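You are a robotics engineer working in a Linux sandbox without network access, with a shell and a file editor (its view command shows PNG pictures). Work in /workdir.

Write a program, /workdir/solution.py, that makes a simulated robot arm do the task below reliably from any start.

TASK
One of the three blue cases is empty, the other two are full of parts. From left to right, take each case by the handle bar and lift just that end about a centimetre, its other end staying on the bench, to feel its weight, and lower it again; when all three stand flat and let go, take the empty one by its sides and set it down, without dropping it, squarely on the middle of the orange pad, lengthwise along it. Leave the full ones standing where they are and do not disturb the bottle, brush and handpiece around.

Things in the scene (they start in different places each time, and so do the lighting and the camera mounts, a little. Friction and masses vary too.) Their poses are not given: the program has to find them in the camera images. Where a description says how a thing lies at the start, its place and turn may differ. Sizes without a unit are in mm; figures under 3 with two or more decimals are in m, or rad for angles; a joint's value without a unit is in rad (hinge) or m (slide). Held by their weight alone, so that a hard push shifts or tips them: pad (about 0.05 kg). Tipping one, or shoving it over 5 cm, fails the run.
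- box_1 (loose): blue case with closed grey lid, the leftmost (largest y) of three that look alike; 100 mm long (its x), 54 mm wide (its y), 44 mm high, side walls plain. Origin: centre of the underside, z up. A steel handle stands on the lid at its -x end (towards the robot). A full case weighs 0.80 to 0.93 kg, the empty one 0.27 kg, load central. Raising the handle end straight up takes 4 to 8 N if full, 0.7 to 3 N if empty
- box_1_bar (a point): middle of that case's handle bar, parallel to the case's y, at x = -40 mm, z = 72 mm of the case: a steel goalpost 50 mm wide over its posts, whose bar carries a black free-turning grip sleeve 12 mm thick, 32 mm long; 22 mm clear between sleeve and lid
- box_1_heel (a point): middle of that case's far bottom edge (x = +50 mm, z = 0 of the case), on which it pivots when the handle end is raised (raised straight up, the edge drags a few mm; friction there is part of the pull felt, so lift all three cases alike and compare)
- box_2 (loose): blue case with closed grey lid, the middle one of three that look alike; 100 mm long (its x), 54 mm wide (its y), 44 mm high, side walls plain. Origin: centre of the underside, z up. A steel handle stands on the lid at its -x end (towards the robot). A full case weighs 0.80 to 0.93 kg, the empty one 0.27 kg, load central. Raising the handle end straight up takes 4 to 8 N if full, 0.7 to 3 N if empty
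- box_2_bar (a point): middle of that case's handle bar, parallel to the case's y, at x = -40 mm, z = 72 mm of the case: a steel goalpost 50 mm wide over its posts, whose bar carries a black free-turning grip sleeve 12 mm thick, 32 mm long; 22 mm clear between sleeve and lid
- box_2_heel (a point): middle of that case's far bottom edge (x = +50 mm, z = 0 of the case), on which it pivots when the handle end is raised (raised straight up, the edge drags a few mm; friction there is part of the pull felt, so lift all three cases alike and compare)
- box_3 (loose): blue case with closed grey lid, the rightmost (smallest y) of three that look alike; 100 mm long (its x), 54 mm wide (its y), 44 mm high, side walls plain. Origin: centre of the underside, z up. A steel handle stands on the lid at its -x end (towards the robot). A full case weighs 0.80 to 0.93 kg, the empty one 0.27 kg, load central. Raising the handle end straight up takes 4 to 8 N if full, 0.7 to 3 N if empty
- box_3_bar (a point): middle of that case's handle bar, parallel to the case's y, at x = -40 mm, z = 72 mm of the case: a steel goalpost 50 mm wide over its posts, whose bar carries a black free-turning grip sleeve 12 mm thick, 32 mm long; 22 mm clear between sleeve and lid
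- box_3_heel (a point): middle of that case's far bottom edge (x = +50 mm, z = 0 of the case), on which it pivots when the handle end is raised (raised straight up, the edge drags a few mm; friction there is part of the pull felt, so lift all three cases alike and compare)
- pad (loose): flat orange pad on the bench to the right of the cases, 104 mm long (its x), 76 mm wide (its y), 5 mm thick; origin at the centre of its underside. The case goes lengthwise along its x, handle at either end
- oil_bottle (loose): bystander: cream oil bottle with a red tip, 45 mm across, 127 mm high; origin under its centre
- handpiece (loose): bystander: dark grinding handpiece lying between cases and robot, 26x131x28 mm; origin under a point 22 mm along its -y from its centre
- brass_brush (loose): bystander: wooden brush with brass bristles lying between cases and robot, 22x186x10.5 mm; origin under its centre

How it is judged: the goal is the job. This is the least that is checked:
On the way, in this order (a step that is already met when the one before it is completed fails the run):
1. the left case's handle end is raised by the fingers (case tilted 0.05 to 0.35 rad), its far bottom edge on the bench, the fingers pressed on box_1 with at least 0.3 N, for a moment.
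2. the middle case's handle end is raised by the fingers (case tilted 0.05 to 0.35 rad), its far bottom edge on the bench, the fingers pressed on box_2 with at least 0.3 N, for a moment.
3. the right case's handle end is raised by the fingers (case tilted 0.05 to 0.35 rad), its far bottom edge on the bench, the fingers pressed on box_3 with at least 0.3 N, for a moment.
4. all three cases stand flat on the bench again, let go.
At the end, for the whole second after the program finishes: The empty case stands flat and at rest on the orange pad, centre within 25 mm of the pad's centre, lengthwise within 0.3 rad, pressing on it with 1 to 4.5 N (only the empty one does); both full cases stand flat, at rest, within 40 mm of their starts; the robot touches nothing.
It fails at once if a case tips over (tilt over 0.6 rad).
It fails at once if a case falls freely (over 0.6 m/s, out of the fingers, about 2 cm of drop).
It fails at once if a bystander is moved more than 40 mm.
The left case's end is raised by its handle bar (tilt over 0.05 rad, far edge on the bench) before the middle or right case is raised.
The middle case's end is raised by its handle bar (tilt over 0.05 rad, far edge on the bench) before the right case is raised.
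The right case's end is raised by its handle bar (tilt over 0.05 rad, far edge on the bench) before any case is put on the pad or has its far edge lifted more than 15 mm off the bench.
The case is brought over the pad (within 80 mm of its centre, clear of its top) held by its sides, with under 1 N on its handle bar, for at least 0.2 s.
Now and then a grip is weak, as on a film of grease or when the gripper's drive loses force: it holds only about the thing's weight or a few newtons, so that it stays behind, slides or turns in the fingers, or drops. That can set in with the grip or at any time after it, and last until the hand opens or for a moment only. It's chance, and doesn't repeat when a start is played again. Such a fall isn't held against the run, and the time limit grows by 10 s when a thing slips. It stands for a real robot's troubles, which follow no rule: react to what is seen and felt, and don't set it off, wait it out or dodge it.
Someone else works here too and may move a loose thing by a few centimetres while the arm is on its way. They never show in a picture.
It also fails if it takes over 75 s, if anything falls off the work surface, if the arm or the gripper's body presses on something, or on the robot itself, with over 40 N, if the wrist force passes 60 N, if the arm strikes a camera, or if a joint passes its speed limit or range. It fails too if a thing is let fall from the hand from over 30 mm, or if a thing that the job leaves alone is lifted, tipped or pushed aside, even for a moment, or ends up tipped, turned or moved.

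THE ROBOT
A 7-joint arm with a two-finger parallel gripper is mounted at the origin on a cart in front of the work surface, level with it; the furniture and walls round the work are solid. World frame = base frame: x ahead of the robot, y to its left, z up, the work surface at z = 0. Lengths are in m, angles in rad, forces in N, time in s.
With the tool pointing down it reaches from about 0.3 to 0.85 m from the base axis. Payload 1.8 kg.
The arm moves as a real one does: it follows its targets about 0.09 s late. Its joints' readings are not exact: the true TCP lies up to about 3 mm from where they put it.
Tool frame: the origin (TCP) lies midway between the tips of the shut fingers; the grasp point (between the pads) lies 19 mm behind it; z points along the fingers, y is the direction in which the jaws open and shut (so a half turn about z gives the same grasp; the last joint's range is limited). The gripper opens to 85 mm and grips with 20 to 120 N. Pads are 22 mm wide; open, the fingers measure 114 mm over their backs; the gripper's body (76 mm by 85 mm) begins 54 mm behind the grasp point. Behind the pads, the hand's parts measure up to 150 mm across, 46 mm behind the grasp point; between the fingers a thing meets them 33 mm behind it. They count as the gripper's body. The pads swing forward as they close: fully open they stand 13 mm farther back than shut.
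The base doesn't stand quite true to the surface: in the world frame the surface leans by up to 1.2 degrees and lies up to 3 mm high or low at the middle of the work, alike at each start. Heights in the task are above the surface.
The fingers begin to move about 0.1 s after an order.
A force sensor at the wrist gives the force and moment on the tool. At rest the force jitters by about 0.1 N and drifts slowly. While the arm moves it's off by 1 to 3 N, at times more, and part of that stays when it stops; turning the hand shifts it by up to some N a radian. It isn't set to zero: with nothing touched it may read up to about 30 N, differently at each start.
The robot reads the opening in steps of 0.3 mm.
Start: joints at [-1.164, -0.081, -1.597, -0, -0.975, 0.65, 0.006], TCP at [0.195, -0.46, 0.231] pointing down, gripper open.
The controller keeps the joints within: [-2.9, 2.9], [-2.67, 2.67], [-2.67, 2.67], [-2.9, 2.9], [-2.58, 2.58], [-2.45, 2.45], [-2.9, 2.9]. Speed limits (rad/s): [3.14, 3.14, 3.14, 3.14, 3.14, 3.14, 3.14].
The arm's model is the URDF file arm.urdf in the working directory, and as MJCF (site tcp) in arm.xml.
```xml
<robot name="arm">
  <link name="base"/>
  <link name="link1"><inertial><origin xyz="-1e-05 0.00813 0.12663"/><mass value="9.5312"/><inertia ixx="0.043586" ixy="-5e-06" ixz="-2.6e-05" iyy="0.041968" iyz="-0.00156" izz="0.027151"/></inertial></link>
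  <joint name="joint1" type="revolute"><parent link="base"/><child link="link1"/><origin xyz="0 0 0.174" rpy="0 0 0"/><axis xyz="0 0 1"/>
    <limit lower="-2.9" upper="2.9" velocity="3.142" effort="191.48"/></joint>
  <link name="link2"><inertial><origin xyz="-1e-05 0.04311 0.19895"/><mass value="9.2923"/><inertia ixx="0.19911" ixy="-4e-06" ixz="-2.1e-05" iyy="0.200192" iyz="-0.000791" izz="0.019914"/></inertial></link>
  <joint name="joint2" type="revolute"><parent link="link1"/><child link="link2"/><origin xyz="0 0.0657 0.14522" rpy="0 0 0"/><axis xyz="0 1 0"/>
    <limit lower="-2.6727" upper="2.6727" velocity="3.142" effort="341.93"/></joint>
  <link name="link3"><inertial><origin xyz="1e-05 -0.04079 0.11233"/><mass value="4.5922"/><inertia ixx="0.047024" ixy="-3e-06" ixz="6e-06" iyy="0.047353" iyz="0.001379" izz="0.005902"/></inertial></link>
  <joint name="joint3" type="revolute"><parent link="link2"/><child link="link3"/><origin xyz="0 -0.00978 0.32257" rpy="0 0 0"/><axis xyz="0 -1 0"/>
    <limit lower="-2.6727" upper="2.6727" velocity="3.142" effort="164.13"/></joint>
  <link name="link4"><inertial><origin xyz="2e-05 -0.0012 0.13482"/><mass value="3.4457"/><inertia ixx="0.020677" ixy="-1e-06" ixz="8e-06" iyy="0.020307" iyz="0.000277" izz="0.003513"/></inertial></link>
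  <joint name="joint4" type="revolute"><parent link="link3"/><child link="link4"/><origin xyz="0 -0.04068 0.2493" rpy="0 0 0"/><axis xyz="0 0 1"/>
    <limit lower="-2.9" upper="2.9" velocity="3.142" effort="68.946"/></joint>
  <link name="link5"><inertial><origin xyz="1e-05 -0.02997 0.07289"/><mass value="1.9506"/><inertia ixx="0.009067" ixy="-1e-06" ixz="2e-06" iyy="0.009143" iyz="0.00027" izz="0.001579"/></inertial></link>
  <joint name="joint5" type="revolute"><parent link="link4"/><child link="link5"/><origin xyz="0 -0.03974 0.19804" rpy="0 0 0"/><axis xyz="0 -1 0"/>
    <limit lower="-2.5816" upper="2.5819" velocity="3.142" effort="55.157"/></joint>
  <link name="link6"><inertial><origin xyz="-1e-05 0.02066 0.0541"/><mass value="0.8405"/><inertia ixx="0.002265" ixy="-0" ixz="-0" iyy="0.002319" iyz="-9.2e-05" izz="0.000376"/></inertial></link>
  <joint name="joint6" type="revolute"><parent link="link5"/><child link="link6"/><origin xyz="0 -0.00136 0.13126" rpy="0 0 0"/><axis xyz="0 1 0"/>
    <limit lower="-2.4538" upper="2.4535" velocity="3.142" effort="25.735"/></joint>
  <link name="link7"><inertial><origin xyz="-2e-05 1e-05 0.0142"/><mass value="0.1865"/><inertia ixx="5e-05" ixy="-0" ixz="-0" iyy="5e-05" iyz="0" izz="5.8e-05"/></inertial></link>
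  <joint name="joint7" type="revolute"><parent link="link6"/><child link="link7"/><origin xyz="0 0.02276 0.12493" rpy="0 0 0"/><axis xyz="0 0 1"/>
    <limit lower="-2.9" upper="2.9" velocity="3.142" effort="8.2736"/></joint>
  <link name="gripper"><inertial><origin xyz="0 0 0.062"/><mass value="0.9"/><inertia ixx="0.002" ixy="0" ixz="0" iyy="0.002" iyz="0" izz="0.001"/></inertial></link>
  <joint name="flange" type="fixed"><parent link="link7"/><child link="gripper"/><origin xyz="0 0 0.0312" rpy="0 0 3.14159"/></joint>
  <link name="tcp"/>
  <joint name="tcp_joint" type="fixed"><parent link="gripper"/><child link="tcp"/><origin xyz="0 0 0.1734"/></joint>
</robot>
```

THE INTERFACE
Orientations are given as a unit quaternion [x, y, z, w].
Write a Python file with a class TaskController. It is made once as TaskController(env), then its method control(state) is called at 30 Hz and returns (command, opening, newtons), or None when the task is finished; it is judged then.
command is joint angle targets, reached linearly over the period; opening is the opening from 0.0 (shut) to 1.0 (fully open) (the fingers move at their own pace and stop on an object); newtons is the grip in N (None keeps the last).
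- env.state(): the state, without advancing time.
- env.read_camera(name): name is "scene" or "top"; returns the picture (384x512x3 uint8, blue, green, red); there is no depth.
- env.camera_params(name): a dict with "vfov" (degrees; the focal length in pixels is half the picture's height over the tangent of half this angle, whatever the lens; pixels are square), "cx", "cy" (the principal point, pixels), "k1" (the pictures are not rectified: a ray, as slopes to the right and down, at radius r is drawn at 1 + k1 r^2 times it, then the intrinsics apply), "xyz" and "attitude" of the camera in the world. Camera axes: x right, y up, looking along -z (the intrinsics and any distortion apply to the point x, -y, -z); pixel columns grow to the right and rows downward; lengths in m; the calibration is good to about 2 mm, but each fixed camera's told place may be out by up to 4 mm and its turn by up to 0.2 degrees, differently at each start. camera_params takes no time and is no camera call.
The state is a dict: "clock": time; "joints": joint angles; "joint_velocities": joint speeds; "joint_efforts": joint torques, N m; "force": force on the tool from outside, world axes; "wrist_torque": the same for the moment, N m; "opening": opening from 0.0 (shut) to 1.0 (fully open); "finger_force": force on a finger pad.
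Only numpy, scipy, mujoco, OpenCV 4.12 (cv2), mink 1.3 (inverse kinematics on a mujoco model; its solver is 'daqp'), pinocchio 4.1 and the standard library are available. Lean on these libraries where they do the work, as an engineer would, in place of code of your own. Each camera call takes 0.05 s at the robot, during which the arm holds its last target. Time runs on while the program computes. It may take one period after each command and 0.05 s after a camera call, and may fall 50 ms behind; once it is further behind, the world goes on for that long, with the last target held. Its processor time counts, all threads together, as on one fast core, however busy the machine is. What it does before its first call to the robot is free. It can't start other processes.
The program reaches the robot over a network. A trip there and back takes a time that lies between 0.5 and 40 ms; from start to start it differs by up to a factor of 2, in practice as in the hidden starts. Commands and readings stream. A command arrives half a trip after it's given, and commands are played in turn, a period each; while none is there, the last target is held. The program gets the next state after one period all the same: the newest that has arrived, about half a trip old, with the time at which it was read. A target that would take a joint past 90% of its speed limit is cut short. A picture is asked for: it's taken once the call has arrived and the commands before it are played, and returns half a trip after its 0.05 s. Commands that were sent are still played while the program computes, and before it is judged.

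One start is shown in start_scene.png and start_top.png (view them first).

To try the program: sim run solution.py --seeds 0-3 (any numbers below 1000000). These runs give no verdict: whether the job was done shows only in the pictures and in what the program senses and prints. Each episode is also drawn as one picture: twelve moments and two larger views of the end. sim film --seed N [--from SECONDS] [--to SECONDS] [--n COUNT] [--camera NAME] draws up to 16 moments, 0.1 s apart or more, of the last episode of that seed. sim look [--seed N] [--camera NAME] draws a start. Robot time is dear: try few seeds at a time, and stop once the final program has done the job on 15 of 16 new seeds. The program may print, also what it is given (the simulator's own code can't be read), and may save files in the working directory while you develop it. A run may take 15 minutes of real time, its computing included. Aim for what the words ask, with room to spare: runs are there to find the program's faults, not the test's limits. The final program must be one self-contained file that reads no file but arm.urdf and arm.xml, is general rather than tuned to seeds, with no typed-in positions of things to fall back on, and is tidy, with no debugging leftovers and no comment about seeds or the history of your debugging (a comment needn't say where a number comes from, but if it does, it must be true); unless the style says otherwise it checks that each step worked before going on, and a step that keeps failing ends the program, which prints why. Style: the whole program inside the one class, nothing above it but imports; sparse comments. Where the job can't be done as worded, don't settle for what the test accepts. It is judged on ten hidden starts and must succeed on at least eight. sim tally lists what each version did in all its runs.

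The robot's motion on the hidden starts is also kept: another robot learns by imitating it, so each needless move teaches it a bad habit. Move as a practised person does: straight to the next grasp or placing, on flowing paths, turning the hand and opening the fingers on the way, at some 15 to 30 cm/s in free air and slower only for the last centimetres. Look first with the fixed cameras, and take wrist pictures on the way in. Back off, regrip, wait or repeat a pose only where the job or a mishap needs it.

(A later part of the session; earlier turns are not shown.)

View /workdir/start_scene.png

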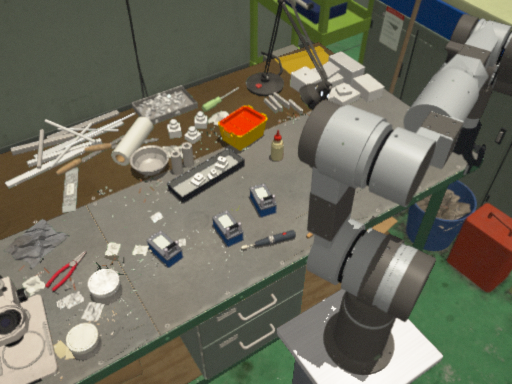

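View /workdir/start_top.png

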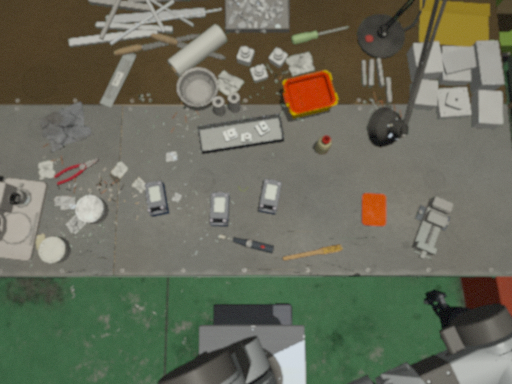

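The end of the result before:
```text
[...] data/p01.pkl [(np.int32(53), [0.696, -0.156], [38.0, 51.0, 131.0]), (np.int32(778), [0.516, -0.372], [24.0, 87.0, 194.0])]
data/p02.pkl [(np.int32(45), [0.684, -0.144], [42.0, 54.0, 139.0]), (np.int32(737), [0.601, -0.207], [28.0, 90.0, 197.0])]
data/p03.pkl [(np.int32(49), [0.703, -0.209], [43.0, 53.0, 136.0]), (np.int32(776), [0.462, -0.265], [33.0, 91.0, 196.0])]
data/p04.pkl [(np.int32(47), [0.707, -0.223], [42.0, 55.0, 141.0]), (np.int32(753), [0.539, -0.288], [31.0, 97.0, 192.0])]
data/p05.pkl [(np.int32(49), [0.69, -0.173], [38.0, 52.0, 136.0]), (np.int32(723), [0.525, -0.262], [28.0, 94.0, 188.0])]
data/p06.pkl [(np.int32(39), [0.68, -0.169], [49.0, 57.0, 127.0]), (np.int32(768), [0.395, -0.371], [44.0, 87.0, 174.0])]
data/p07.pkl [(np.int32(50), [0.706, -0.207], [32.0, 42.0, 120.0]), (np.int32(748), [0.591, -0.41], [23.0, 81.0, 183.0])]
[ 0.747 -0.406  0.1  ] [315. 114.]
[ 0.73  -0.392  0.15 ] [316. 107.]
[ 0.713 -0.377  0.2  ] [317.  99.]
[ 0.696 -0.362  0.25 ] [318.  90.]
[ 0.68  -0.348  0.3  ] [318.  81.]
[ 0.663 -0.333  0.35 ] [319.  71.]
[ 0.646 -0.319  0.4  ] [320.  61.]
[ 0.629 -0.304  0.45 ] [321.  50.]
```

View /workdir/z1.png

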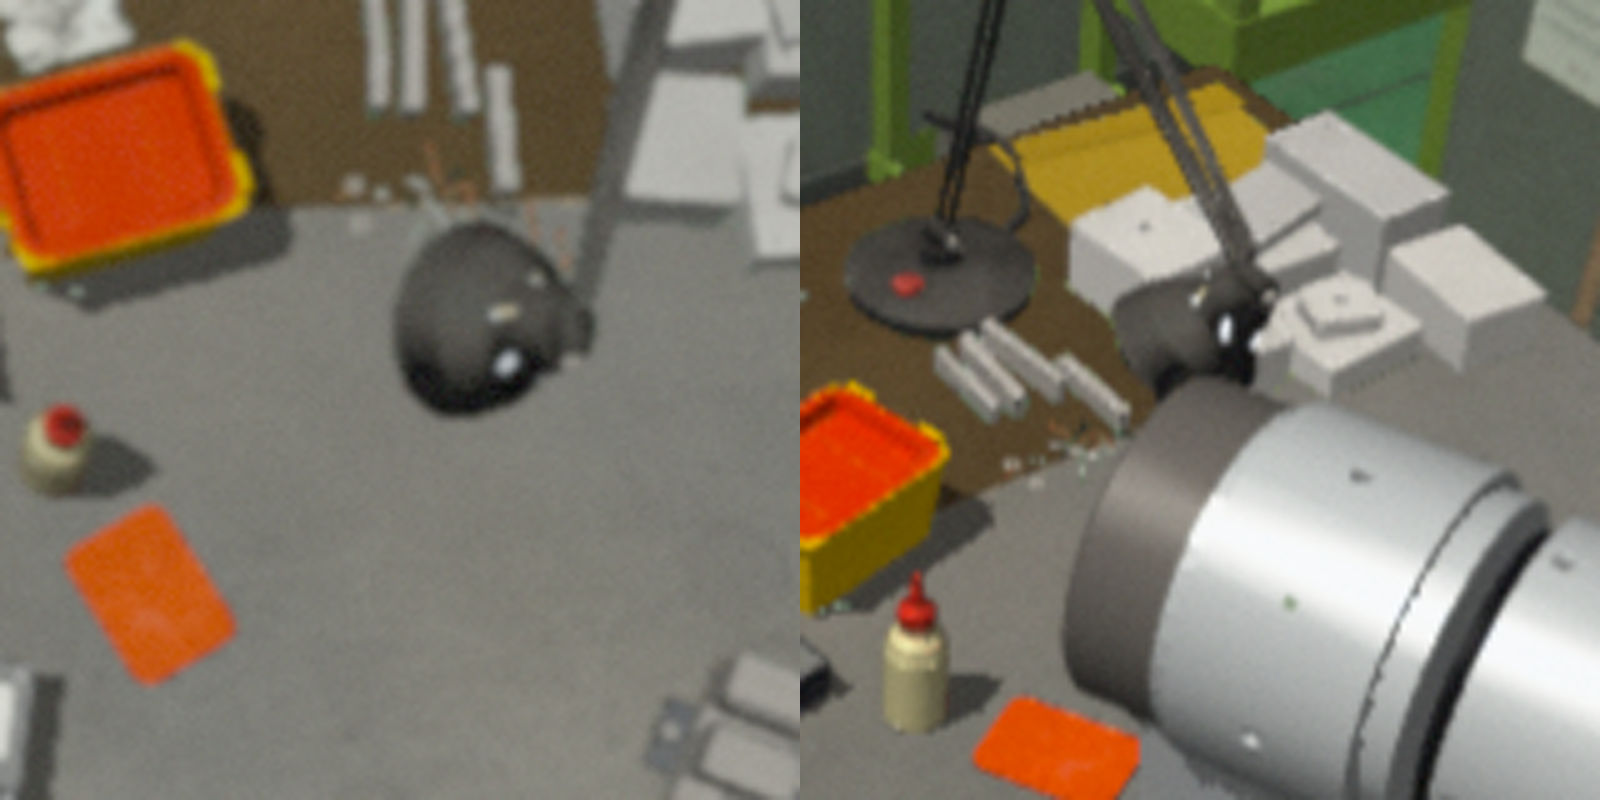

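```bash
cd /workdir; cat > touch.py <<'E'
import numpy as np, mujoco, mink, pickle
from scipy.spatial.transform import Rotation as Rot
class TaskController:
    DT=1/30
    def __init__(s, env):
        s.env=env; s.model=mujoco.MjModel.from_xml_path('arm.xml'); s.cfg=mink.Configuration(s.model); s.data=mujoco.MjData(s.model)
        s.task=mink.FrameTask('tcp','site',1.0,0.5,lm_damping=1e-3); s.post=mink.PostureTask(s.model,cost=np.array([0,1,1,5,1,1,0])*1e-3)
        s.plan=s.run(); s.strokes=[]; s.t=0; s.log=[]; s.open=1.0; s.pics=[]
    def fk(s,q):
        s.data.qpos[:]=q; mujoco.mj_kinematics(s.model,s.data); R=s.data.site_xmat[0].reshape(3,3)
        return np.r_[s.data.site_xpos[0],np.arctan2(R[1,1],R[0,1])]
    def control(s,st):
        s.st=st
        try: c=next(s.plan)
        except StopIteration:
            pickle.dump((s.log,s.pics),open('/workdir/data/touch.pkl','wb')); return None
        s.log.append(np.r_[st['clock'],s.pose,s.fk(st['joints']),st['force'],st['opening'],st['finger_force']]); return c
    def stroke(s,d,v=.28,delay=0,ramp=.35):
        d=np.array(d,float); T=max(np.linalg.norm(d[:3])/v+ramp,2*ramp); s.strokes.append((d,s.t+delay,T,ramp)); s.goal=s.goal+d; return delay+T
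    def tick(s):
        s.t+=s.DT; s.strokes=[k for k in s.strokes if s.t<k[1]+k[2]]
        f=lambda t,r:0 if t<=0 else (t/2-r/2/np.pi*np.sin(np.pi*t/r) if t<r else t-r/2)
        s.pose=s.goal-sum(d*(1-(f(s.t-t0,r)-f(s.t-t0-T+r,r))/(T-r)) for d,t0,T,r in s.strokes)
        R=Rot.from_euler('xz',[np.pi,s.pose[3]+np.pi/2]).as_matrix()
        s.task.set_target(mink.SE3.from_rotation_and_translation(mink.SO3.from_matrix(R),s.pose[:3]))
        for _ in range(2): s.cfg.integrate_inplace(mink.solve_ik(s.cfg,[s.task,s.post],s.DT,'daqp'),s.DT)
        yield s.cfg.q,s.open,20
    def wait(s,T):
        for _ in range(round(T*30)): yield from s.tick()
    def run(s):
        q=s.st['joints']; s.cfg.update(q); s.post.set_target(q); s.goal=s.pose=s.fk(q); s.open=0
        for x,y in [(.40,-.38),(.58,-.39),(.60,-.12),(.46,.03),(.64,.31),(.36,.24)]:
            T=s.stroke([x-s.goal[0],y-s.goal[1],.11-s.goal[2],0]); yield from s.wait(T)
            T=s.stroke([0,0,.016-s.goal[2],0],.2); yield from s.wait(T+.4)
            F=s.st['force'][2]; s.stroke([0,0,-.032,0],.008,ramp=.1)
            while s.strokes and s.st['force'][2]-F<4: yield from s.tick()
            print(s.fk(s.st['joints']).round(4),s.pose.round(4),s.st['force'][2]-F)
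            s.strokes=[]; s.goal=s.pose; yield from s.wait(.4)
            print('   ',s.fk(s.st['joints']).round(4),s.st['force'][2]-F)
            T=s.stroke([0,0,.11-s.goal[2],0],.2); yield from s.wait(T)
E
sim run touch.py --seeds 0
python -c "import matplotlib; print(matplotlib.__version__)"
```

```text
seed 0: ran (36.48 s)
  peaks (forces smoothed over 0.04 s; joint_speed as a share of its limit): {'wrist_N': 9.59, 'joint_speed': 0.29}
  printed:
    [ 4.0000e-01 -3.8000e-01  5.0000e-04 -2.7409e+00] [ 4.0000e-01 -3.8000e-01 -4.0000e-04 -2.7407e+00] 5.302417120129599
        [ 4.0000e-01 -3.8010e-01  5.0000e-04 -2.7408e+00] 6.825701558035801
    [ 5.8000e-01 -3.9000e-01  2.0000e-03 -2.7408e+00] [ 5.8000e-01 -3.9000e-01  1.2000e-03 -2.7407e+00] 4.895945532124147
        [ 5.8020e-01 -3.9010e-01  2.0000e-03 -2.7407e+00] 5.368375845972555
    [ 6.0000e-01 -1.1990e-01  1.7000e-03 -2.7407e+00] [ 6.0000e-01 -1.2000e-01  9.0000e-04 -2.7407e+00] 5.241821703707725
        [ 6.0020e-01 -1.2000e-01  1.7000e-03 -2.7407e+00] 5.520697189617847
    [ 4.6010e-01  2.9900e-02  2.0000e-04 -2.7408e+00] [ 4.6000e-01  3.0000e-02 -9.0000e-04 -2.7407e+00] 6.24960947253531
        [ 4.6010e-01  2.9900e-02  2.0000e-04 -2.7408e+00] 9.99375180483184
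    [ 6.4000e-01  3.1000e-01  9.0000e-04 -2.7409e+00] [ 6.4000e-01  3.1000e-01  1.0000e-04 -2.7407e+00] 4.691181001204708
        [ 6.4020e-01  3.1010e-01  9.0000e-04 -2.7408e+00] 5.2941170492584835
    [ 3.6000e-01  2.4000e-01 -1.2000e-03 -2.7406e+00] [ 3.6000e-01  2.4000e-01 -2.0000e-03 -2.7407e+00] 4.810547880675863
        [ 3.6010e-01  2.4010e-01 -1.2000e-03 -2.7406e+00] 7.3529430978221715
seed 0 drawn, picture: /workdir/pics/film_9_0.png
1 run
Traceback (most recent call last):
  File "<string>", line 1, in <module>
    import matplotlib; print(matplotlib.__version__)
    ^^^^^^^^^^^^^^^^^
ModuleNotFoundError: No module named 'matplotlib'
```

```bash
cd /workdir; cat > plot.py <<'E'
import numpy as np,cv2
def plot(t,panels,fn,W=1800,H=230):
    out=[]
    for name,Y in panels:
        Y=np.array(Y).reshape(len(t),-1); im=np.full((H,W,3),255,np.uint8); lo,hi=Y.min(),Y.max()+1e-9
        X=lambda a:(60+(a-t[0])/(t[-1]-t[0])*(W-70)); V=lambda a:H-15-(a-lo)/(hi-lo)*(H-30)
        for s in np.arange(np.ceil(t[0]),t[-1]):
            cv2.line(im,(int(X(s)),0),(int(X(s)),H),(225,)*3);cv2.putText(im,'%d'%s,(int(X(s)),H-2),0,.35,0)
        step=10**np.floor(np.log10((hi-lo)/2)); step*=2 if (hi-lo)/step>12 else 1
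        for v in np.arange(np.ceil(lo/step)*step,hi,step):
            cv2.line(im,(60,int(V(v))),(W,int(V(v))),(225,)*3);cv2.putText(im,'%.3g'%v,(2,int(V(v))+4),0,.35,0)
        for y,c in zip(Y.T,[(0,0,255),(0,160,0),(255,0,0),(0,0,0)]): cv2.polylines(im,[np.c_[X(t),V(y)].astype(np.int32)],False,c,1,cv2.LINE_AA)
        cv2.putText(im,name,(70,12),0,.5,0);out.append(im)
    cv2.imwrite(fn,np.vstack(out))
E
python -c "
import pickle,numpy as np
from plot import plot
L=np.array(pickle.load(open('data/touch.pkl','rb'))[0])
plot(L[:,0],[('z',L[:,[3,7]]),('F',L[:,9:12]-L[10,9:12]),('err',L[:,5:8]-L[:,1:4]),('open',L[:,12]),('ff',L[:,13])],'z1.png')
print(L[:32,12].round(3))"
```

View /workdir/z1.png

```text
[0.999 0.999 0.999 0.999 0.984 0.934 0.884 0.832 0.776 0.72  0.664 0.605
 0.546 0.484 0.422 0.363 0.298 0.236 0.174 0.115 0.056 0.006 0.    0.
 0.    0.    0.    0.    0.    0.    0.    0.   ]
```

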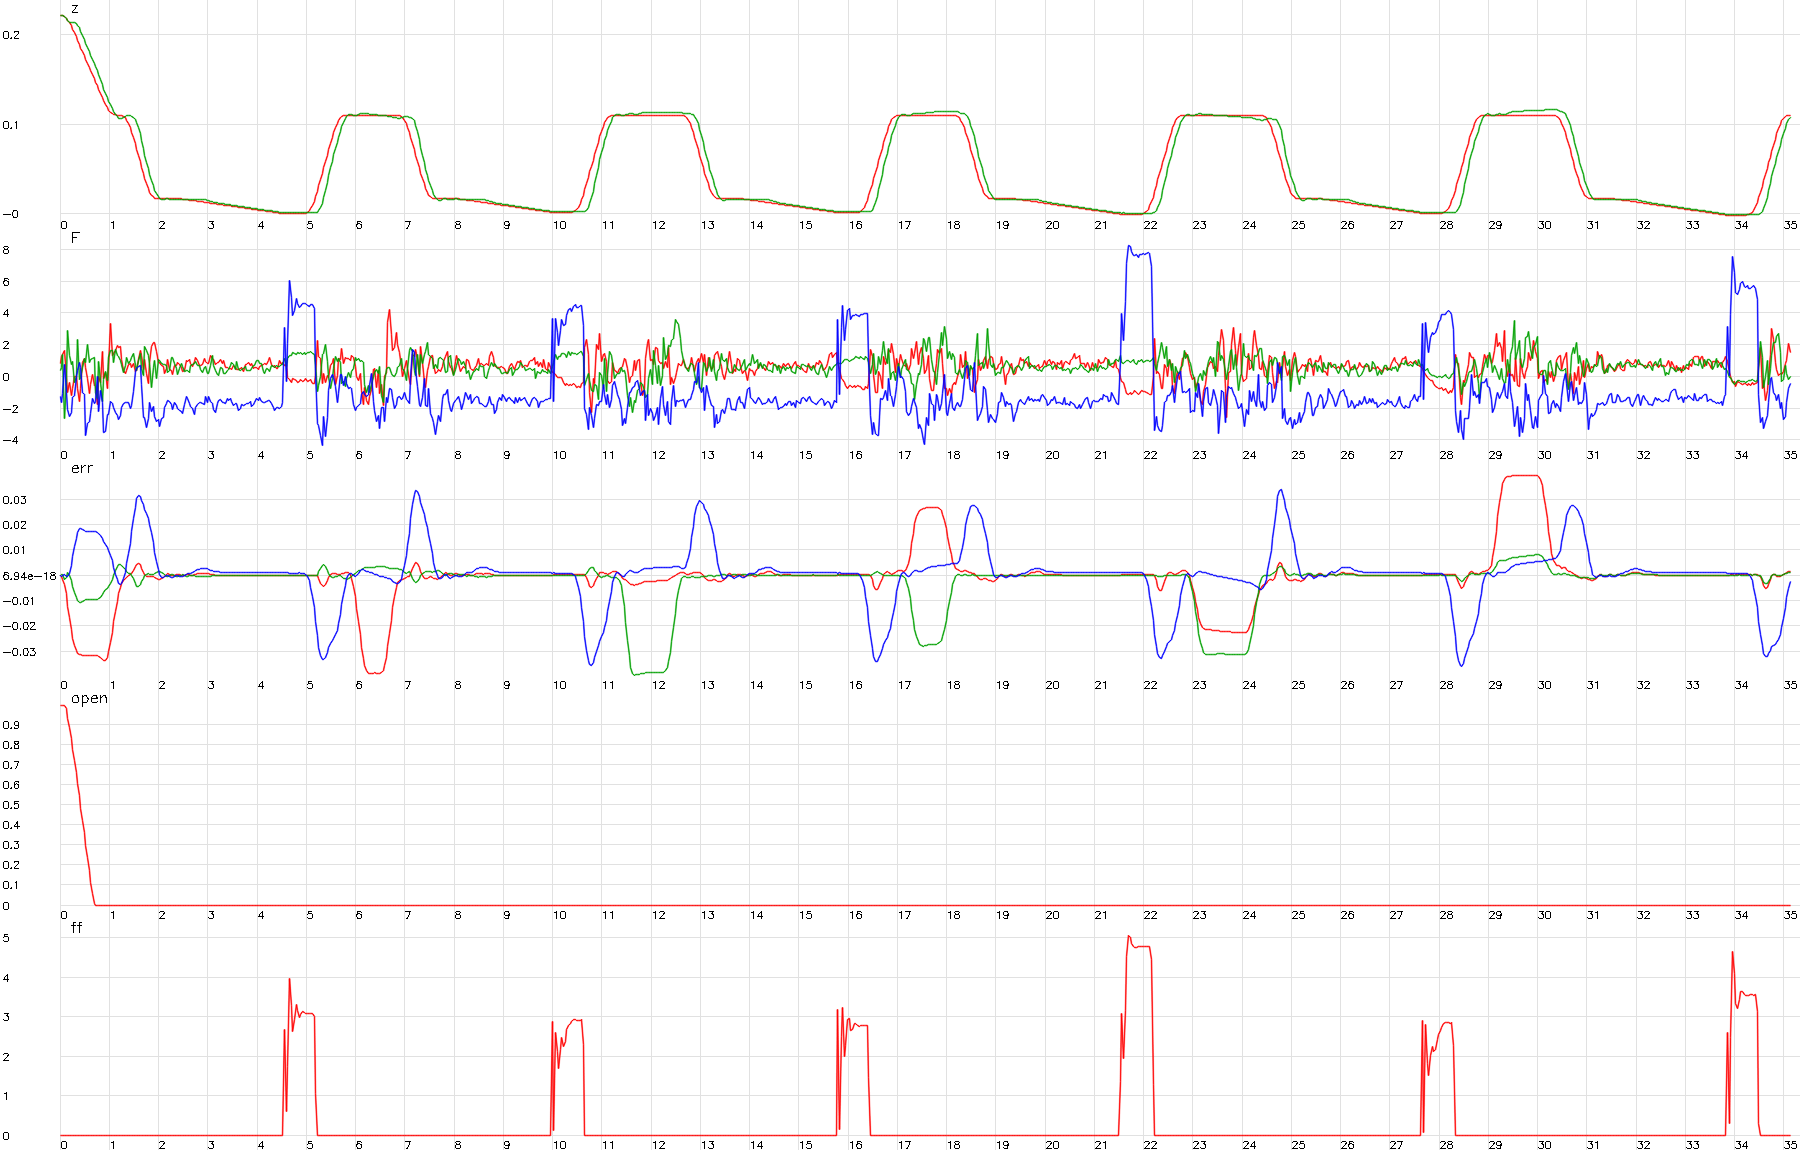

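```bash
cd /workdir; cat > solution.py <<'E'
import cv2
import mink
import mujoco
import numpy as np
from scipy.spatial.transform import Rotation


class TaskController:
    """Hefts three cases by their handles and puts the lightest on the pad.

    The job is one generator that yields a command per period. Hand poses are
    (x, y, z, heading of the jaws); poses of things are (x, y, z, yaw, tilt).
    """

    class Failure(Exception):
        pass

    DT = 1 / 30
    TRIES = 4
    SPEED, TURN_RATE = 0.28, 1.6
    JAW_SPAN, GRIP = 0.085, 40.0
    BAR, HEEL = np.array([-0.040, 0, 0.072]), np.array([0.050, 0, 0])
    SLEEVE, WIDTH, PAD_TOP = 0.012, 0.054, 0.005
    HOVER_Z, BAR_Z, SIDE_Z = 0.095, 0.057, 0.016
    HEFT_TILT = 0.135
    BLUE, PALE, DARK, ORANGE = range(4)

    def __init__(self, env):
        cv2.setNumThreads(1)
        self.env = env
        self.model = mujoco.MjModel.from_xml_path("arm.xml")
        self.data = mujoco.MjData(self.model)
        self.ik = mink.Configuration(self.model)
        self.tool_task = mink.FrameTask("tcp", "site", 1.0, 0.5, lm_damping=1e-3)
        self.posture_task = mink.PostureTask(self.model, np.array([0, 1, 1, 5, 1, 1, 0]) * 1e-3)
        self.cameras = {name: self.calibration(name) for name in ("scene", "top")}
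        self.bias = {name: np.zeros(5) for name in self.cameras}
        self.strokes, self.time = [], 0.0
        self.jaws = self.JAW_SPAN
        self.job = self.run()

    def control(self, state):
        self.state = state
        try:
            return next(self.job, None)
        except self.Failure as reason:
            print("Stopped:", reason)
            return None

    # ---- the job ----

    def run(self):
        joints = self.state["joints"]
        self.ik.update(joints)
        self.posture_task.set_target(joints)
        self.goal = self.pose = self.hand_pose(joints)
        self.survey()
        pulls = []
        for i in range(3):
            pulls.append((yield from self.heft(i)))
        empty = int(np.argmin(pulls))
        print("Pulls in N:", np.round(pulls, 1), "so case", empty + 1, "is the empty one.")
        yield from self.deliver(empty)

    def heft(self, i):
        for _ in range(self.TRIES):
            if not (yield from self.reach(i, by_bar=True)):
                continue
            yield from self.wait(0.25)
            zero = yield from self.mean_force(0.2)
            if not (yield from self.grip(self.SLEEVE)):
                yield from self.release(0.045)
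                continue
            flat = self.locate(self.look("scene"), self.case_faces, self.cases[i], 0.012, 0.12)
            self.cases[i] = flat[0]
            down = self.cases[i] * [1, 1, 1, 1, 0]
            up = down + [0, 0, 0, 0, self.HEFT_TILT]
            lift = np.append(self.place_points(up, self.BAR) - self.place_points(down, self.BAR), 0)
            yield from self.wait(self.stroke(lift, ramp=0.3) + 0.25)
            force = (yield from self.mean_force(0.3)) - zero
            view = self.look("scene")
            yield from self.wait(self.stroke(-lift, ramp=0.3) + 0.05)
            yield from self.release(0.045)
            self.note('heft', i, force, force @ lift[:3] / np.linalg.norm(lift))
            return -force @ lift[:3] / np.linalg.norm(lift)
        raise self.Failure(f"case {i + 1} could not be raised by its handle.")

    def deliver(self, i):
        if not (yield from self.reach(i, by_bar=False)):
            raise self.Failure("reach")
        yield from self.wait(0.1)
        if not (yield from self.grip(self.WIDTH)):
            raise self.Failure("grip")
        self.look("top"); self.look("scene")
        turn = self.wrap(self.pad[3] - self.cases[i][3])
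        target = np.array([*self.pad[:2], self.SIDE_Z + 0.045, self.goal[3] + turn])
        yield from self.wait(self.travel(target, self.SIDE_Z + 0.105))
        self.look("top"); self.look("scene")
        yield from self.wait(self.stroke([0, 0, -0.033, 0], ramp=0.3))
        zero = self.state["force"][2]
        self.stroke([0, 0, -0.015, 0], speed=0.012, ramp=0.1)
        while self.strokes and self.state["force"][2] - zero < 5:
            yield from self.tick()
        self.halt()
        self.note('placed', self.pose)
        yield from self.release(0.078)
        yield from self.wait(self.stroke([0, 0, 0.09, 0], ramp=0.3) + 0.1)
        self.look("top"); self.look("scene")
        yield from self.wait(self.stroke([-0.04, -0.04, 0.0, 0], ramp=0.3) + 0.1)
        self.look("top"); self.look("scene")

    def note(self, *a):
        pass

    def reach(self, i, by_bar):
        """Goes to a grasp on case i, looking once more just before the fingers go down."""
        target = self.grasp_pose(self.cases[i], by_bar)
        duration = self.travel(np.array([*target[:2], self.HOVER_Z, target[3]]), self.HOVER_Z + 0.01)
        yield from self.wait(0.3)
        self.jaws = 0.045 if by_bar else 0.078
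        yield from self.wait(duration - 0.4)
        pose, quality = self.locate(self.look("scene"), self.case_faces, self.cases[i], 0.07, 0.48)
        self.note('hover', i, pose - self.cases[i], quality)
        self.cases[i] = pose
        target = self.grasp_pose(pose, by_bar)
        shift = (target - self.goal) * [1, 1, 0, 1]
        duration = self.stroke(shift, ramp=0.25)
        delay = duration - 0.25 if np.linalg.norm(shift) > 0.05 or np.hypot(*shift[:2]) > 0.006 else 0
        self.stroke([0, 0, target[2] - self.goal[2], 0], speed=0.13, ramp=0.3, delay=delay)
        zero = self.state["force"][2]
        while self.strokes:
            yield from self.tick()
            if self.state["finger_force"] > 2 or self.state["force"][2] - zero > 10:
                self.halt()
                return False
        return True

    def grasp_pose(self, case, by_bar):
        point = self.place_points(case, self.BAR if by_bar else np.zeros(3))
        heading = case[3] + (0 if by_bar else np.pi / 2)
        heading = self.goal[3] + self.wrap(heading - self.goal[3])
        swing = np.arctan2(point[1], point[0]) - np.arctan2(self.pose[1], self.pose[0])
        wrist = self.ik.q[6] + swing - (heading - self.pose[3])
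        if abs(wrist) > 2.7:
            heading += np.pi * np.sign(wrist)
        return np.array([*point[:2], self.BAR_Z if by_bar else self.SIDE_Z, heading])

    def grip(self, width):
        self.jaws = 0.0
        steady = 0
        for _ in range(45):
            before = self.gap()
            yield from self.tick()
            stopped = abs(self.gap() - before) < 0.0005
            steady = steady + 1 if stopped and self.state["finger_force"] > 0.5 else 0
            if steady == 3 or self.gap() < width - 0.006:
                break
        self.note('grip', self.gap(), self.state["finger_force"])
        return self.holding(width)

    def release(self, width):
        self.jaws = width
        clear = min(self.gap() + 0.010, width - 0.002)
        for _ in range(45):
            yield from self.tick()
            if self.gap() > clear and self.state["finger_force"] < 0.3:
                return
        raise self.Failure("the fingers do not let go.")

    def gap(self):
        return self.state["opening"] * self.JAW_SPAN

    def holding(self, width):
        return abs(self.gap() - width) < 0.004

    def mean_force(self, duration):
        readings = []
        for _ in range(round(duration / self.DT)):
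            yield from self.tick()
            readings.append(self.state["force"])
        return np.mean(readings, axis=0)

    # ---- motion: overlapping straight strokes add up to a flowing path ----

    def stroke(self, delta, speed=SPEED, ramp=0.4, delay=0.0):
        """Starts a stroke after the delay and returns the time until it ends."""
        delta = np.asarray(delta, float)
        duration = ramp + max(np.linalg.norm(delta[:3]) / speed, abs(delta[3]) / self.TURN_RATE, ramp)
        self.strokes.append((delta, self.time + delay, duration, ramp))
        self.goal = self.goal + delta
        return delay + duration

    def travel(self, target, height):
        """Up to the height, across and down to the target, with rounded corners."""
        start = 0.0
        if height > self.goal[2] + 0.002:
            start = self.stroke([0, 0, height - self.goal[2], 0], ramp=0.3) - 0.36
        end = self.stroke(np.array([*target[:2], height, target[3]]) - self.goal, delay=start)
        return self.stroke(target - self.goal, ramp=0.3, delay=end - (0.6 if height - target[2] < 0.02 else 0.4))

    def halt(self):
        self.strokes, self.goal = [], self.pose

    def wait(self, duration):
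        for _ in range(round(duration / self.DT)):
            yield from self.tick()

    def tick(self):
        self.time += self.DT
        self.strokes = [s for s in self.strokes if self.time < s[1] + s[2]]
        self.pose = self.goal.copy()
        for delta, start, duration, ramp in self.strokes:
            t = self.time - start
            done = self.ramped(t, ramp) - self.ramped(t - duration + ramp, ramp)
            self.pose -= delta * (1 - done / (duration - ramp))
        attitude = mink.SO3.from_rpy_radians(np.pi, 0, self.pose[3] + np.pi / 2)
        self.tool_task.set_target(mink.SE3.from_rotation_and_translation(attitude, self.pose[:3]))
        for _ in range(2):
            velocity = mink.solve_ik(self.ik, [self.tool_task, self.posture_task], self.DT, "daqp")
            self.ik.integrate_inplace(velocity, self.DT)
        yield self.ik.q, self.jaws / self.JAW_SPAN, self.GRIP

    @staticmethod
    def ramped(t, ramp):
        """Distance covered after t while easing from rest to unit speed."""
        if t >= ramp:
            return t - ramp / 2
        return max(t, 0) / 2 - ramp / (2 * np.pi) * np.sin(np.pi * max(t, 0) / ramp)

    @staticmethod
    def wrap(angle):
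        return (angle + np.pi / 2) % np.pi - np.pi / 2

    def hand_pose(self, joints):
        self.data.qpos[:] = joints
        mujoco.mj_kinematics(self.model, self.data)
        axes = self.data.site("tcp").xmat.reshape(3, 3)
        return np.append(self.data.site("tcp").xpos, np.arctan2(axes[1, 1], axes[0, 1]))

    # ---- vision: outlines of the things' coloured faces are fitted to the pictures ----

    def calibration(self, name):
        told = self.env.camera_params(name)
        return {"axes": Rotation.from_quat(told["attitude"]).as_matrix() * [1, -1, -1],
                "eye": np.array(told["xyz"]), "centre": np.array([told["cx"], told["cy"]]),
                "focal": 192 / np.tan(np.radians(told["vfov"]) / 2), "k1": told["k1"], "name": name}

    @staticmethod
    def project(camera, points):
        local = (points - camera["eye"]) @ camera["axes"]
        slope = local[..., :2] / local[..., 2:]
        return camera["centre"] + camera["focal"] * slope * (1 + camera["k1"] * (slope ** 2).sum(-1, keepdims=True))

    @staticmethod
    def unproject(camera, pixel, z):
        slope = (pixel - camera["centre"]) / camera["focal"]
        ray = camera["axes"] @ np.append(slope / (1 + camera["k1"] * slope @ slope), 1)
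        return camera["eye"] + ray * (z - camera["eye"][2]) / ray[2]

    def place_points(self, pose, points):
        """From a thing's frame to the world; the tilt is about a case's heel."""
        cy, sy, ct, st = np.cos(pose[3]), np.sin(pose[3]), np.cos(pose[4]), np.sin(pose[4])
        tilted = (points - self.HEEL) @ np.array([[ct, 0, -st], [0, 1, 0], [st, 0, ct]]) + self.HEEL
        return tilted @ np.array([[cy, sy, 0], [-sy, cy, 0], [0, 0, 1]]) + pose[:3]

    def look(self, name):
        image = self.env.read_camera(name)
        self.state = self.env.state()
        view = dict(self.cameras[name], image=image)
        view["clear"] = self.clear_of_arm(view)
        return view

    def clear_of_arm(self, camera):
        self.hand_pose(self.state["joints"])
        tcp = self.data.site("tcp")
        axes, links = tcp.xmat.reshape(3, 3), self.data.xpos[1:]
        upper_arm = 0.04 * self.data.xmat[2].reshape(3, 3)[:, 1]
        rods = [(links[0], links[1], 0.09), (links[1] + upper_arm, links[2] + upper_arm, 0.075)]
        rods += [(links[k], links[k + 1], r) for k, r in zip(range(2, 7), (0.08, 0.065, 0.065, 0.06, 0.048))]
        rods.append((links[7], tcp.xpos - 0.105 * axes[:, 2], 0.046))
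        for side in (-1, 1):
            half = self.gap() / 2
            finger = [[0, half + 0.006, -0.014], [0, half + 0.012, -0.055], [0, 0.035, -0.095]]
            tip, knuckle, root = tcp.xpos + (np.array(finger) * [1, side, 1]) @ axes.T
            rods += [(tip, knuckle, 0.015), (knuckle, root, 0.024)]
        clear = np.ones((384, 512), np.uint8)
        for a, b, radius in rods:
            depth = ((a + b) / 2 - camera["eye"]) @ camera["axes"][:, 2]
            ends = np.round(self.project(camera, np.array([a, b]))).astype(int).tolist()
            cv2.line(clear, *ends, 0, round(2 * radius * camera["focal"] / depth) + 2)
        return clear

    def case_faces(self, eye):
        x0, x1, w = -0.011, 0.0365, 0.0165
        faces = [(self.PALE, [[x0, -w, 0.044], [x1, -w, 0.044], [x1, w, 0.044], [x0, w, 0.044]])]
        corners = np.array([[-1, -1], [1, -1], [1, 1], [-1, 1]]) * [0.050, 0.027]
        for a, b in zip(corners, np.roll(corners, -1, axis=0)):
            faces.append((self.BLUE, [[*a, 0], [*b, 0], [*b, 0.033], [*a, 0.033]]))
        across = np.cross([0, 1, 0], eye - self.BAR)
        across *= self.SLEEVE / 2 / np.linalg.norm(across)
        faces.append((self.DARK, [self.BAR + s * across + [0, t * 0.016, 0] for s, t in np.sign(corners)]))
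        return faces

    def pad_faces(self, eye):
        return [(self.ORANGE, [[s * 0.052, t * 0.038, self.PAD_TOP] for s, t in ((-1, -1), (1, -1), (1, 1), (-1, 1))])]

    @staticmethod
    def colours(image):
        """How blue, pale, dark and orange each pixel is."""
        blue, green, red = cv2.split(image.astype(np.float32))
        grey = blue + green + red + 3
        light = np.log(grey / np.median(grey[::4, ::4]))
        return [np.clip((blue - red) / (blue + red + 20), 0.08, 0.4) * 2.5, np.clip(light, -0.35, 0.7),
                np.clip(-light, 0.2, 1.2) * 0.6, np.clip((red - blue) / (blue + red + 20), 0.2, 0.65) * 2]

    def slopes(self, view, point, radius):
        """Gradients of the colours round a point, stacked, with the arm blanked out."""
        size = round((radius + 0.1) * view["focal"] / np.linalg.norm(point - view["eye"]))
        middle = np.clip(np.round(self.project(view, point)).astype(int), 0, [511, 383])
        corner = np.maximum(middle - size, 0)
        window = np.s_[corner[1]:middle[1] + size, corner[0]:middle[0] + size]
        clear = view["clear"][window].astype(np.float32)
        clear[[0, -1]] = 0
        layers = []
        for colour in self.colours(view["image"][window]):
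            dy, dx = np.gradient(cv2.GaussianBlur(colour, (0, 0), 0.8))
            layers.append(cv2.merge([dx * clear, dy * clear, clear]))
        return np.vstack(layers), corner, len(clear)

    def match(self, view, slopes, shape, pose, shifts):
        """Edge contrast along the outline, and its share in view, for each pixel shift."""
        stack, corner, rows = slopes
        eye = Rotation.from_euler("z", -pose[3]).apply(view["eye"] - pose[:3])
        layers, faces = map(np.array, zip(*shape(eye)))
        vertices = self.project(view, self.place_points(pose, faces)) - corner
        edges = np.roll(vertices, -1, axis=1) - vertices
        facing = (vertices[..., 0] * edges[..., 1] - vertices[..., 1] * edges[..., 0]).sum(1) < 0
        vertices[..., 1] += rows * layers[:, None]
        along = (np.arange(6)[:, None, None, None] + 0.5) / 6
        samples = (vertices[facing] + along * edges[facing]).reshape(-1, 2)
        steps = np.tile(edges[facing].reshape(-1, 2), (6, 1)).astype(np.float32)
        found = cv2.remap(stack, samples.astype(np.float32) + shifts[:, None].astype(np.float32), None, cv2.INTER_LINEAR)
        lengths = np.hypot(*steps.T)
        contrast = found[..., 0] @ steps[:, 1] - found[..., 1] @ steps[:, 0]
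        return contrast / 6, found[..., 2] @ lengths / 6, lengths.sum() / 6

    def locate(self, view, shape, guess, radius, turn):
        """Best pose within the radius and turn of the guess, and how well it fits."""
        pose = guess - self.bias[view["name"]]
        slopes = self.slopes(view, pose[:3] + [0, 0, 0.03], radius)
        for reach, step, swing, notch in ((radius, 0.004, turn, 0.12), (0.0045, 0.0015, 0.12, 0.04), (0.0015, 0.0005, 0.03, 0.015)):
            grid = np.arange(-round(reach / step), round(reach / step) + 1) * step
            moves = np.array(np.meshgrid(grid, grid, 0)).reshape(3, -1).T
            moves = moves[np.linalg.norm(moves, axis=1) < reach + step / 2]
            shifts = self.project(view, pose[:3] + moves) - self.project(view, pose[:3])
            fits = []
            for yaw in np.arange(-round(swing / notch), round(swing / notch) + 1) * notch:
                contrast, seen, length = self.match(view, slopes, shape, pose + [0, 0, 0, yaw, 0], shifts)
                k = np.argmax(contrast)
                fits.append((contrast[k], seen[k], length, *moves[k], yaw, 0))
            contrast, seen, length, *change = max(fits)
            pose = pose + change
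        return pose + self.bias[view["name"]], (contrast / max(seen, 1), seen / length)

    def blobs(self, view, mask, z, areas):
        """Places of the patches of a colour that lie on the bench within reach."""
        _, _, stats, centres = cv2.connectedComponentsWithStats(mask.astype(np.uint8) & view["clear"])
        places = [self.unproject(view, c, z) for s, c in zip(stats[1:], centres[1:]) if areas[0] < s[4] < areas[1]]
        return [np.array([x, y, 0, 0, 0]) for x, y, _ in places if x > 0.25 and np.hypot(x, y) < 0.8]

    def survey(self):
        scene, top = self.look("scene"), self.look("top")
        blue = self.colours(scene["image"])[self.BLUE] > 0.45
        fits = [self.locate(scene, self.case_faces, p, 0.06, 0.84) for p in self.blobs(scene, blue, 0.017, (20, 900))]
        self.note('fits', fits)
        found = []
        for pose, _ in sorted(fits, key=lambda fit: -fit[1][0] * fit[1][1]):
            if all(np.linalg.norm((pose - other)[:2]) > 0.05 for other in found):
                found.append(pose)
        found = np.array(sorted(found[:3], key=lambda pose: -pose[1]))
        above = [self.locate(top, self.case_faces, pose, 0.024, 0.12) for pose in found]
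        self.note('above', above)
        above = np.array([a[0] for a in above])
        offset = np.median(found - above, axis=0) * [1, 1, 0, 0, 0]
        self.bias = {"scene": -0.6 * offset, "top": 0.4 * offset}
        self.cases = (found + self.bias["scene"] + above + self.bias["top"]) / 2
        orange = self.colours(top["image"])[self.ORANGE] > 1.0
        pads = [self.locate(top, self.pad_faces, p, 0.012, 1.56) for p in self.blobs(top, orange, self.PAD_TOP, (400, 1100))]
        self.note('pads', pads, offset)
        self.pad = pads[0][0]
E
cat > devtail.py <<'E'


import pickle as _pk, glob as _gl, time as _tm
_Base = TaskController
class TaskController(_Base):
    def __init__(s, env):
        np.set_printoptions(precision=4, suppress=True, linewidth=200, legacy='1.25')
        s._log=[]; s._pics=[]
        super().__init__(env)
    def note(s,*a): print('%.2f'%s.state['clock'],*a)
    def look(s,name,*a,**k):
        v=super().look(name,*a,**k)
        s._pics.append(dict(view=v,state=s.state,cases=np.array(getattr(s,'cases',[])),pad=np.array(getattr(s,'pad',[])),bias=dict(s.bias),pose=s.pose)); return v
    def control(s,st):
        c=super().control(st)
        s._log.append(np.r_[st['clock'],s.pose,s.hand_pose(st['joints']),st['force'],st['opening'],st['finger_force'],st['wrist_torque'],st['joints']])
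        if c is None:
            fn='/workdir/data/r%03d.pkl'%len(_gl.glob('/workdir/data/r*.pkl')); print(fn)
            _pk.dump((np.array(s._log),s._pics),open(fn,'wb'))
        return c
E
cat > off.py <<'E'
import pickle,glob,time,numpy as np,cv2
from solution import TaskController as T
np.set_printoptions(precision=3,suppress=True,linewidth=200,legacy='1.25')
Q=np.array([-1.164,-0.081,-1.597,0,-0.975,0.65,0.006])
class Env:
    def __init__(s,d):s.d=d
    def camera_params(s,n):return s.d[n][1]
    def read_camera(s,n):return s.d[n][0][0]
    def state(s):return dict(joints=Q,opening=1.,clock=0)
def make(f='data/p00.pkl'):
    t=T(Env(pickle.load(open(f,'rb'))));t.state=t.env.state();t.note=print;return t
def overlay(v):
    im=v['image'].copy();c,_=cv2.findContours(1-v['clear'],cv2.RETR_LIST,cv2.CHAIN_APPROX_NONE);cv2.drawContours(im,c,-1,(0,255,255));return im
if __name__=='__main__':
    for f in sorted(glob.glob('data/p*.pkl')):
        t=make(f);a=time.time();t.survey();print(f,time.time()-a,'\n')
    cv2.imwrite('z1.png',np.hstack([overlay(t.look(n)) for n in('scene','top')]))
E
python off.py | sed 's/array//g; s/\([0-9]\.[0-9][0-9][0-9]\)[0-9]*/\1/g'
```

View /workdir/z1.png

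```text
fits [(([0.613, 0.028, 0.   , 0.16 , 0.   ]), (0.153, 1.000)), (([0.547, 0.19 , 0.   , 0.68 , 0.   ]), (0.145, 0.999)), (([0.466, 0.308, 0.   , 0.16 , 0.   ]), (0.152, 0.999))]
above [(([0.473, 0.309, 0.   , 0.16 , 0.   ]), (0.080, 1.000)), (([0.555, 0.192, 0.   , 0.68 , 0.   ]), (0.100, 1.000)), (([0.621, 0.029, 0.   , 0.175, 0.   ]), (0.091, 1.0))]
pads [(([ 0.513, -0.278,  0.   , -0.145,  0.   ]), (0.252, 0.999))] [-0.008 -0.002  0.     0.     0.   ]
data/p00.pkl 0.120 

fits [(([ 0.598, -0.062,  0.   ,  0.225,  0.   ]), (0.201, 0.999)), (([0.537, 0.13 , 0.   , 0.145, 0.   ]), (0.202, 0.999)), (([0.579, 0.331, 0.   , 0.625, 0.   ]), (0.170, 1.000))]
above [(([0.573, 0.335, 0.   , 0.61 , 0.   ]), (0.064, 1.000)), (([0.53 , 0.133, 0.   , 0.145, 0.   ]), (0.049, 1.0)), (([ 0.59 , -0.058,  0.   ,  0.24 ,  0.   ]), (0.048, 1.0))]
pads [(([ 0.519, -0.372,  0.   ,  0.255,  0.   ]), (0.268, 0.999))] [ 0.007 -0.004  0.     0.     0.   ]
data/p01.pkl 0.115 

fits [(([ 0.499, -0.085,  0.   , -0.185,  0.   ]), (0.202, 1.000)), (([ 0.608,  0.179,  0.   , -0.08 ,  0.   ]), (0.179, 1.000)), (([ 0.546,  0.323,  0.   , -0.05 ,  0.   ]), (0.142, 0.999))]
above [(([ 0.55 ,  0.319,  0.   , -0.075,  0.   ]), (0.058, 1.000)), (([ 0.61 ,  0.175,  0.   , -0.105,  0.   ]), (0.046, 1.000)), (([ 0.502, -0.091,  0.   , -0.17 ,  0.   ]), (0.047, 0.999))]
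pads [(([ 0.599, -0.205,  0.   ,  0.505,  0.   ]), (0.276, 1.000))] [-0.004  0.004  0.     0.     0.   ]
data/p02.pkl 0.110 

fits [(([ 0.622, -0.053,  0.   ,  0.055,  0.   ]), (0.194, 1.000)), (([ 0.557,  0.14 ,  0.   , -0.16 ,  0.   ]), (0.148, 0.999)), (([0.544, 0.308, 0.   , 0.105, 0.   ]), (0.173, 0.999))]
above [(([0.537, 0.306, 0.   , 0.12 , 0.   ]), (0.052, 1.000)), (([ 0.55 ,  0.139,  0.   , -0.19 ,  0.   ]), (0.031, 1.0)), (([ 0.613, -0.053,  0.   ,  0.08 ,  0.   ]), (0.036, 0.999))]
pads [(([ 0.464, -0.263,  0.   ,  0.105,  0.   ]), (0.249, 0.999))] [ 0.007  0.001  0.    -0.     0.   ]
data/p03.pkl 0.106 

fits [(([ 0.636, -0.153,  0.   ,  0.225,  0.   ]), (0.127, 1.000)), (([0.575, 0.003, 0.   , 0.   , 0.   ]), (0.129, 0.999)), (([ 0.553,  0.193,  0.   , -0.04 ,  0.   ]), (0.116, 0.999))]
above [(([ 0.549,  0.194,  0.   , -0.07 ,  0.   ]), (0.043, 0.999)), (([0.568, 0.005, 0.   , 0.015, 0.   ]), (0.062, 1.0)), (([ 0.627, -0.15 ,  0.   ,  0.225,  0.   ]), (0.043, 0.999))]
pads [(([ 0.542, -0.287,  0.   , -0.015,  0.   ]), (0.238, 1.000))] [ 0.007 -0.001  0.     0.     0.   ]
data/p04.pkl 0.106 

fits [(([ 0.538, -0.141,  0.   , -0.12 ,  0.   ]), (0.183, 1.000)), (([ 0.57 ,  0.208,  0.   , -0.065,  0.   ]), (0.148, 0.999)), (([ 0.511,  0.048,  0.   , -0.585,  0.   ]), (0.121, 1.000)), (([ 0.57 ,  0.208,  0.   , -0.065,  0.   ]), (0.148, 1.000))]
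above [(([ 0.563,  0.208,  0.   , -0.08 ,  0.   ]), (0.039, 0.999)), (([ 0.504,  0.049,  0.   , -0.585,  0.   ]), (0.034, 1.000)), (([ 0.528, -0.139,  0.   , -0.11 ,  0.   ]), (0.034, 1.000))]
pads [(([ 0.528, -0.262,  0.   ,  0.44 ,  0.   ]), (0.249, 0.999))] [ 0.008 -0.001  0.     0.     0.   ]
data/p05.pkl 0.128 

fits [(([ 0.606, -0.003,  0.   ,  0.135,  0.   ]), (0.129, 1.0)), (([ 0.551, -0.121,  0.   ,  0.655,  0.   ]), (0.124, 0.999)), (([ 0.535,  0.122,  0.   , -0.12 ,  0.   ]), (0.117, 0.999))]
above [(([ 0.527,  0.122,  0.   , -0.12 ,  0.   ]), (0.028, 1.000)), (([ 0.598, -0.001,  0.   ,  0.135,  0.   ]), (0.042, 0.999)), (([ 0.544, -0.12 ,  0.   ,  0.615,  0.   ]), (0.027, 1.000))]
pads [(([ 0.397, -0.37 ,  0.   ,  0.055,  0.   ]), (0.200, 0.999))] [ 0.008 -0.001  0.     0.     0.   ]
data/p06.pkl 0.107 

fits [(([ 0.524, -0.01 ,  0.   ,  0.025,  0.   ]), (0.128, 0.999)), (([0.446, 0.178, 0.   , 0.415, 0.   ]), (0.127, 0.999)), (([ 0.427,  0.354,  0.   , -0.24 ,  0.   ]), (0.150, 0.999))]
above [(([ 0.431,  0.355,  0.   , -0.24 ,  0.   ]), (0.116, 0.999)), (([0.45 , 0.179, 0.   , 0.43 , 0.   ]), (0.045, 1.0)), (([ 0.528, -0.009,  0.   ,  0.04 ,  0.   ]), (0.070, 1.000))]
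pads [(([ 0.588, -0.409,  0.   ,  0.   ,  0.   ]), (0.265, 1.0))] [-0.004 -0.001  0.    -0.     0.   ]
data/p07.pkl 0.108
```

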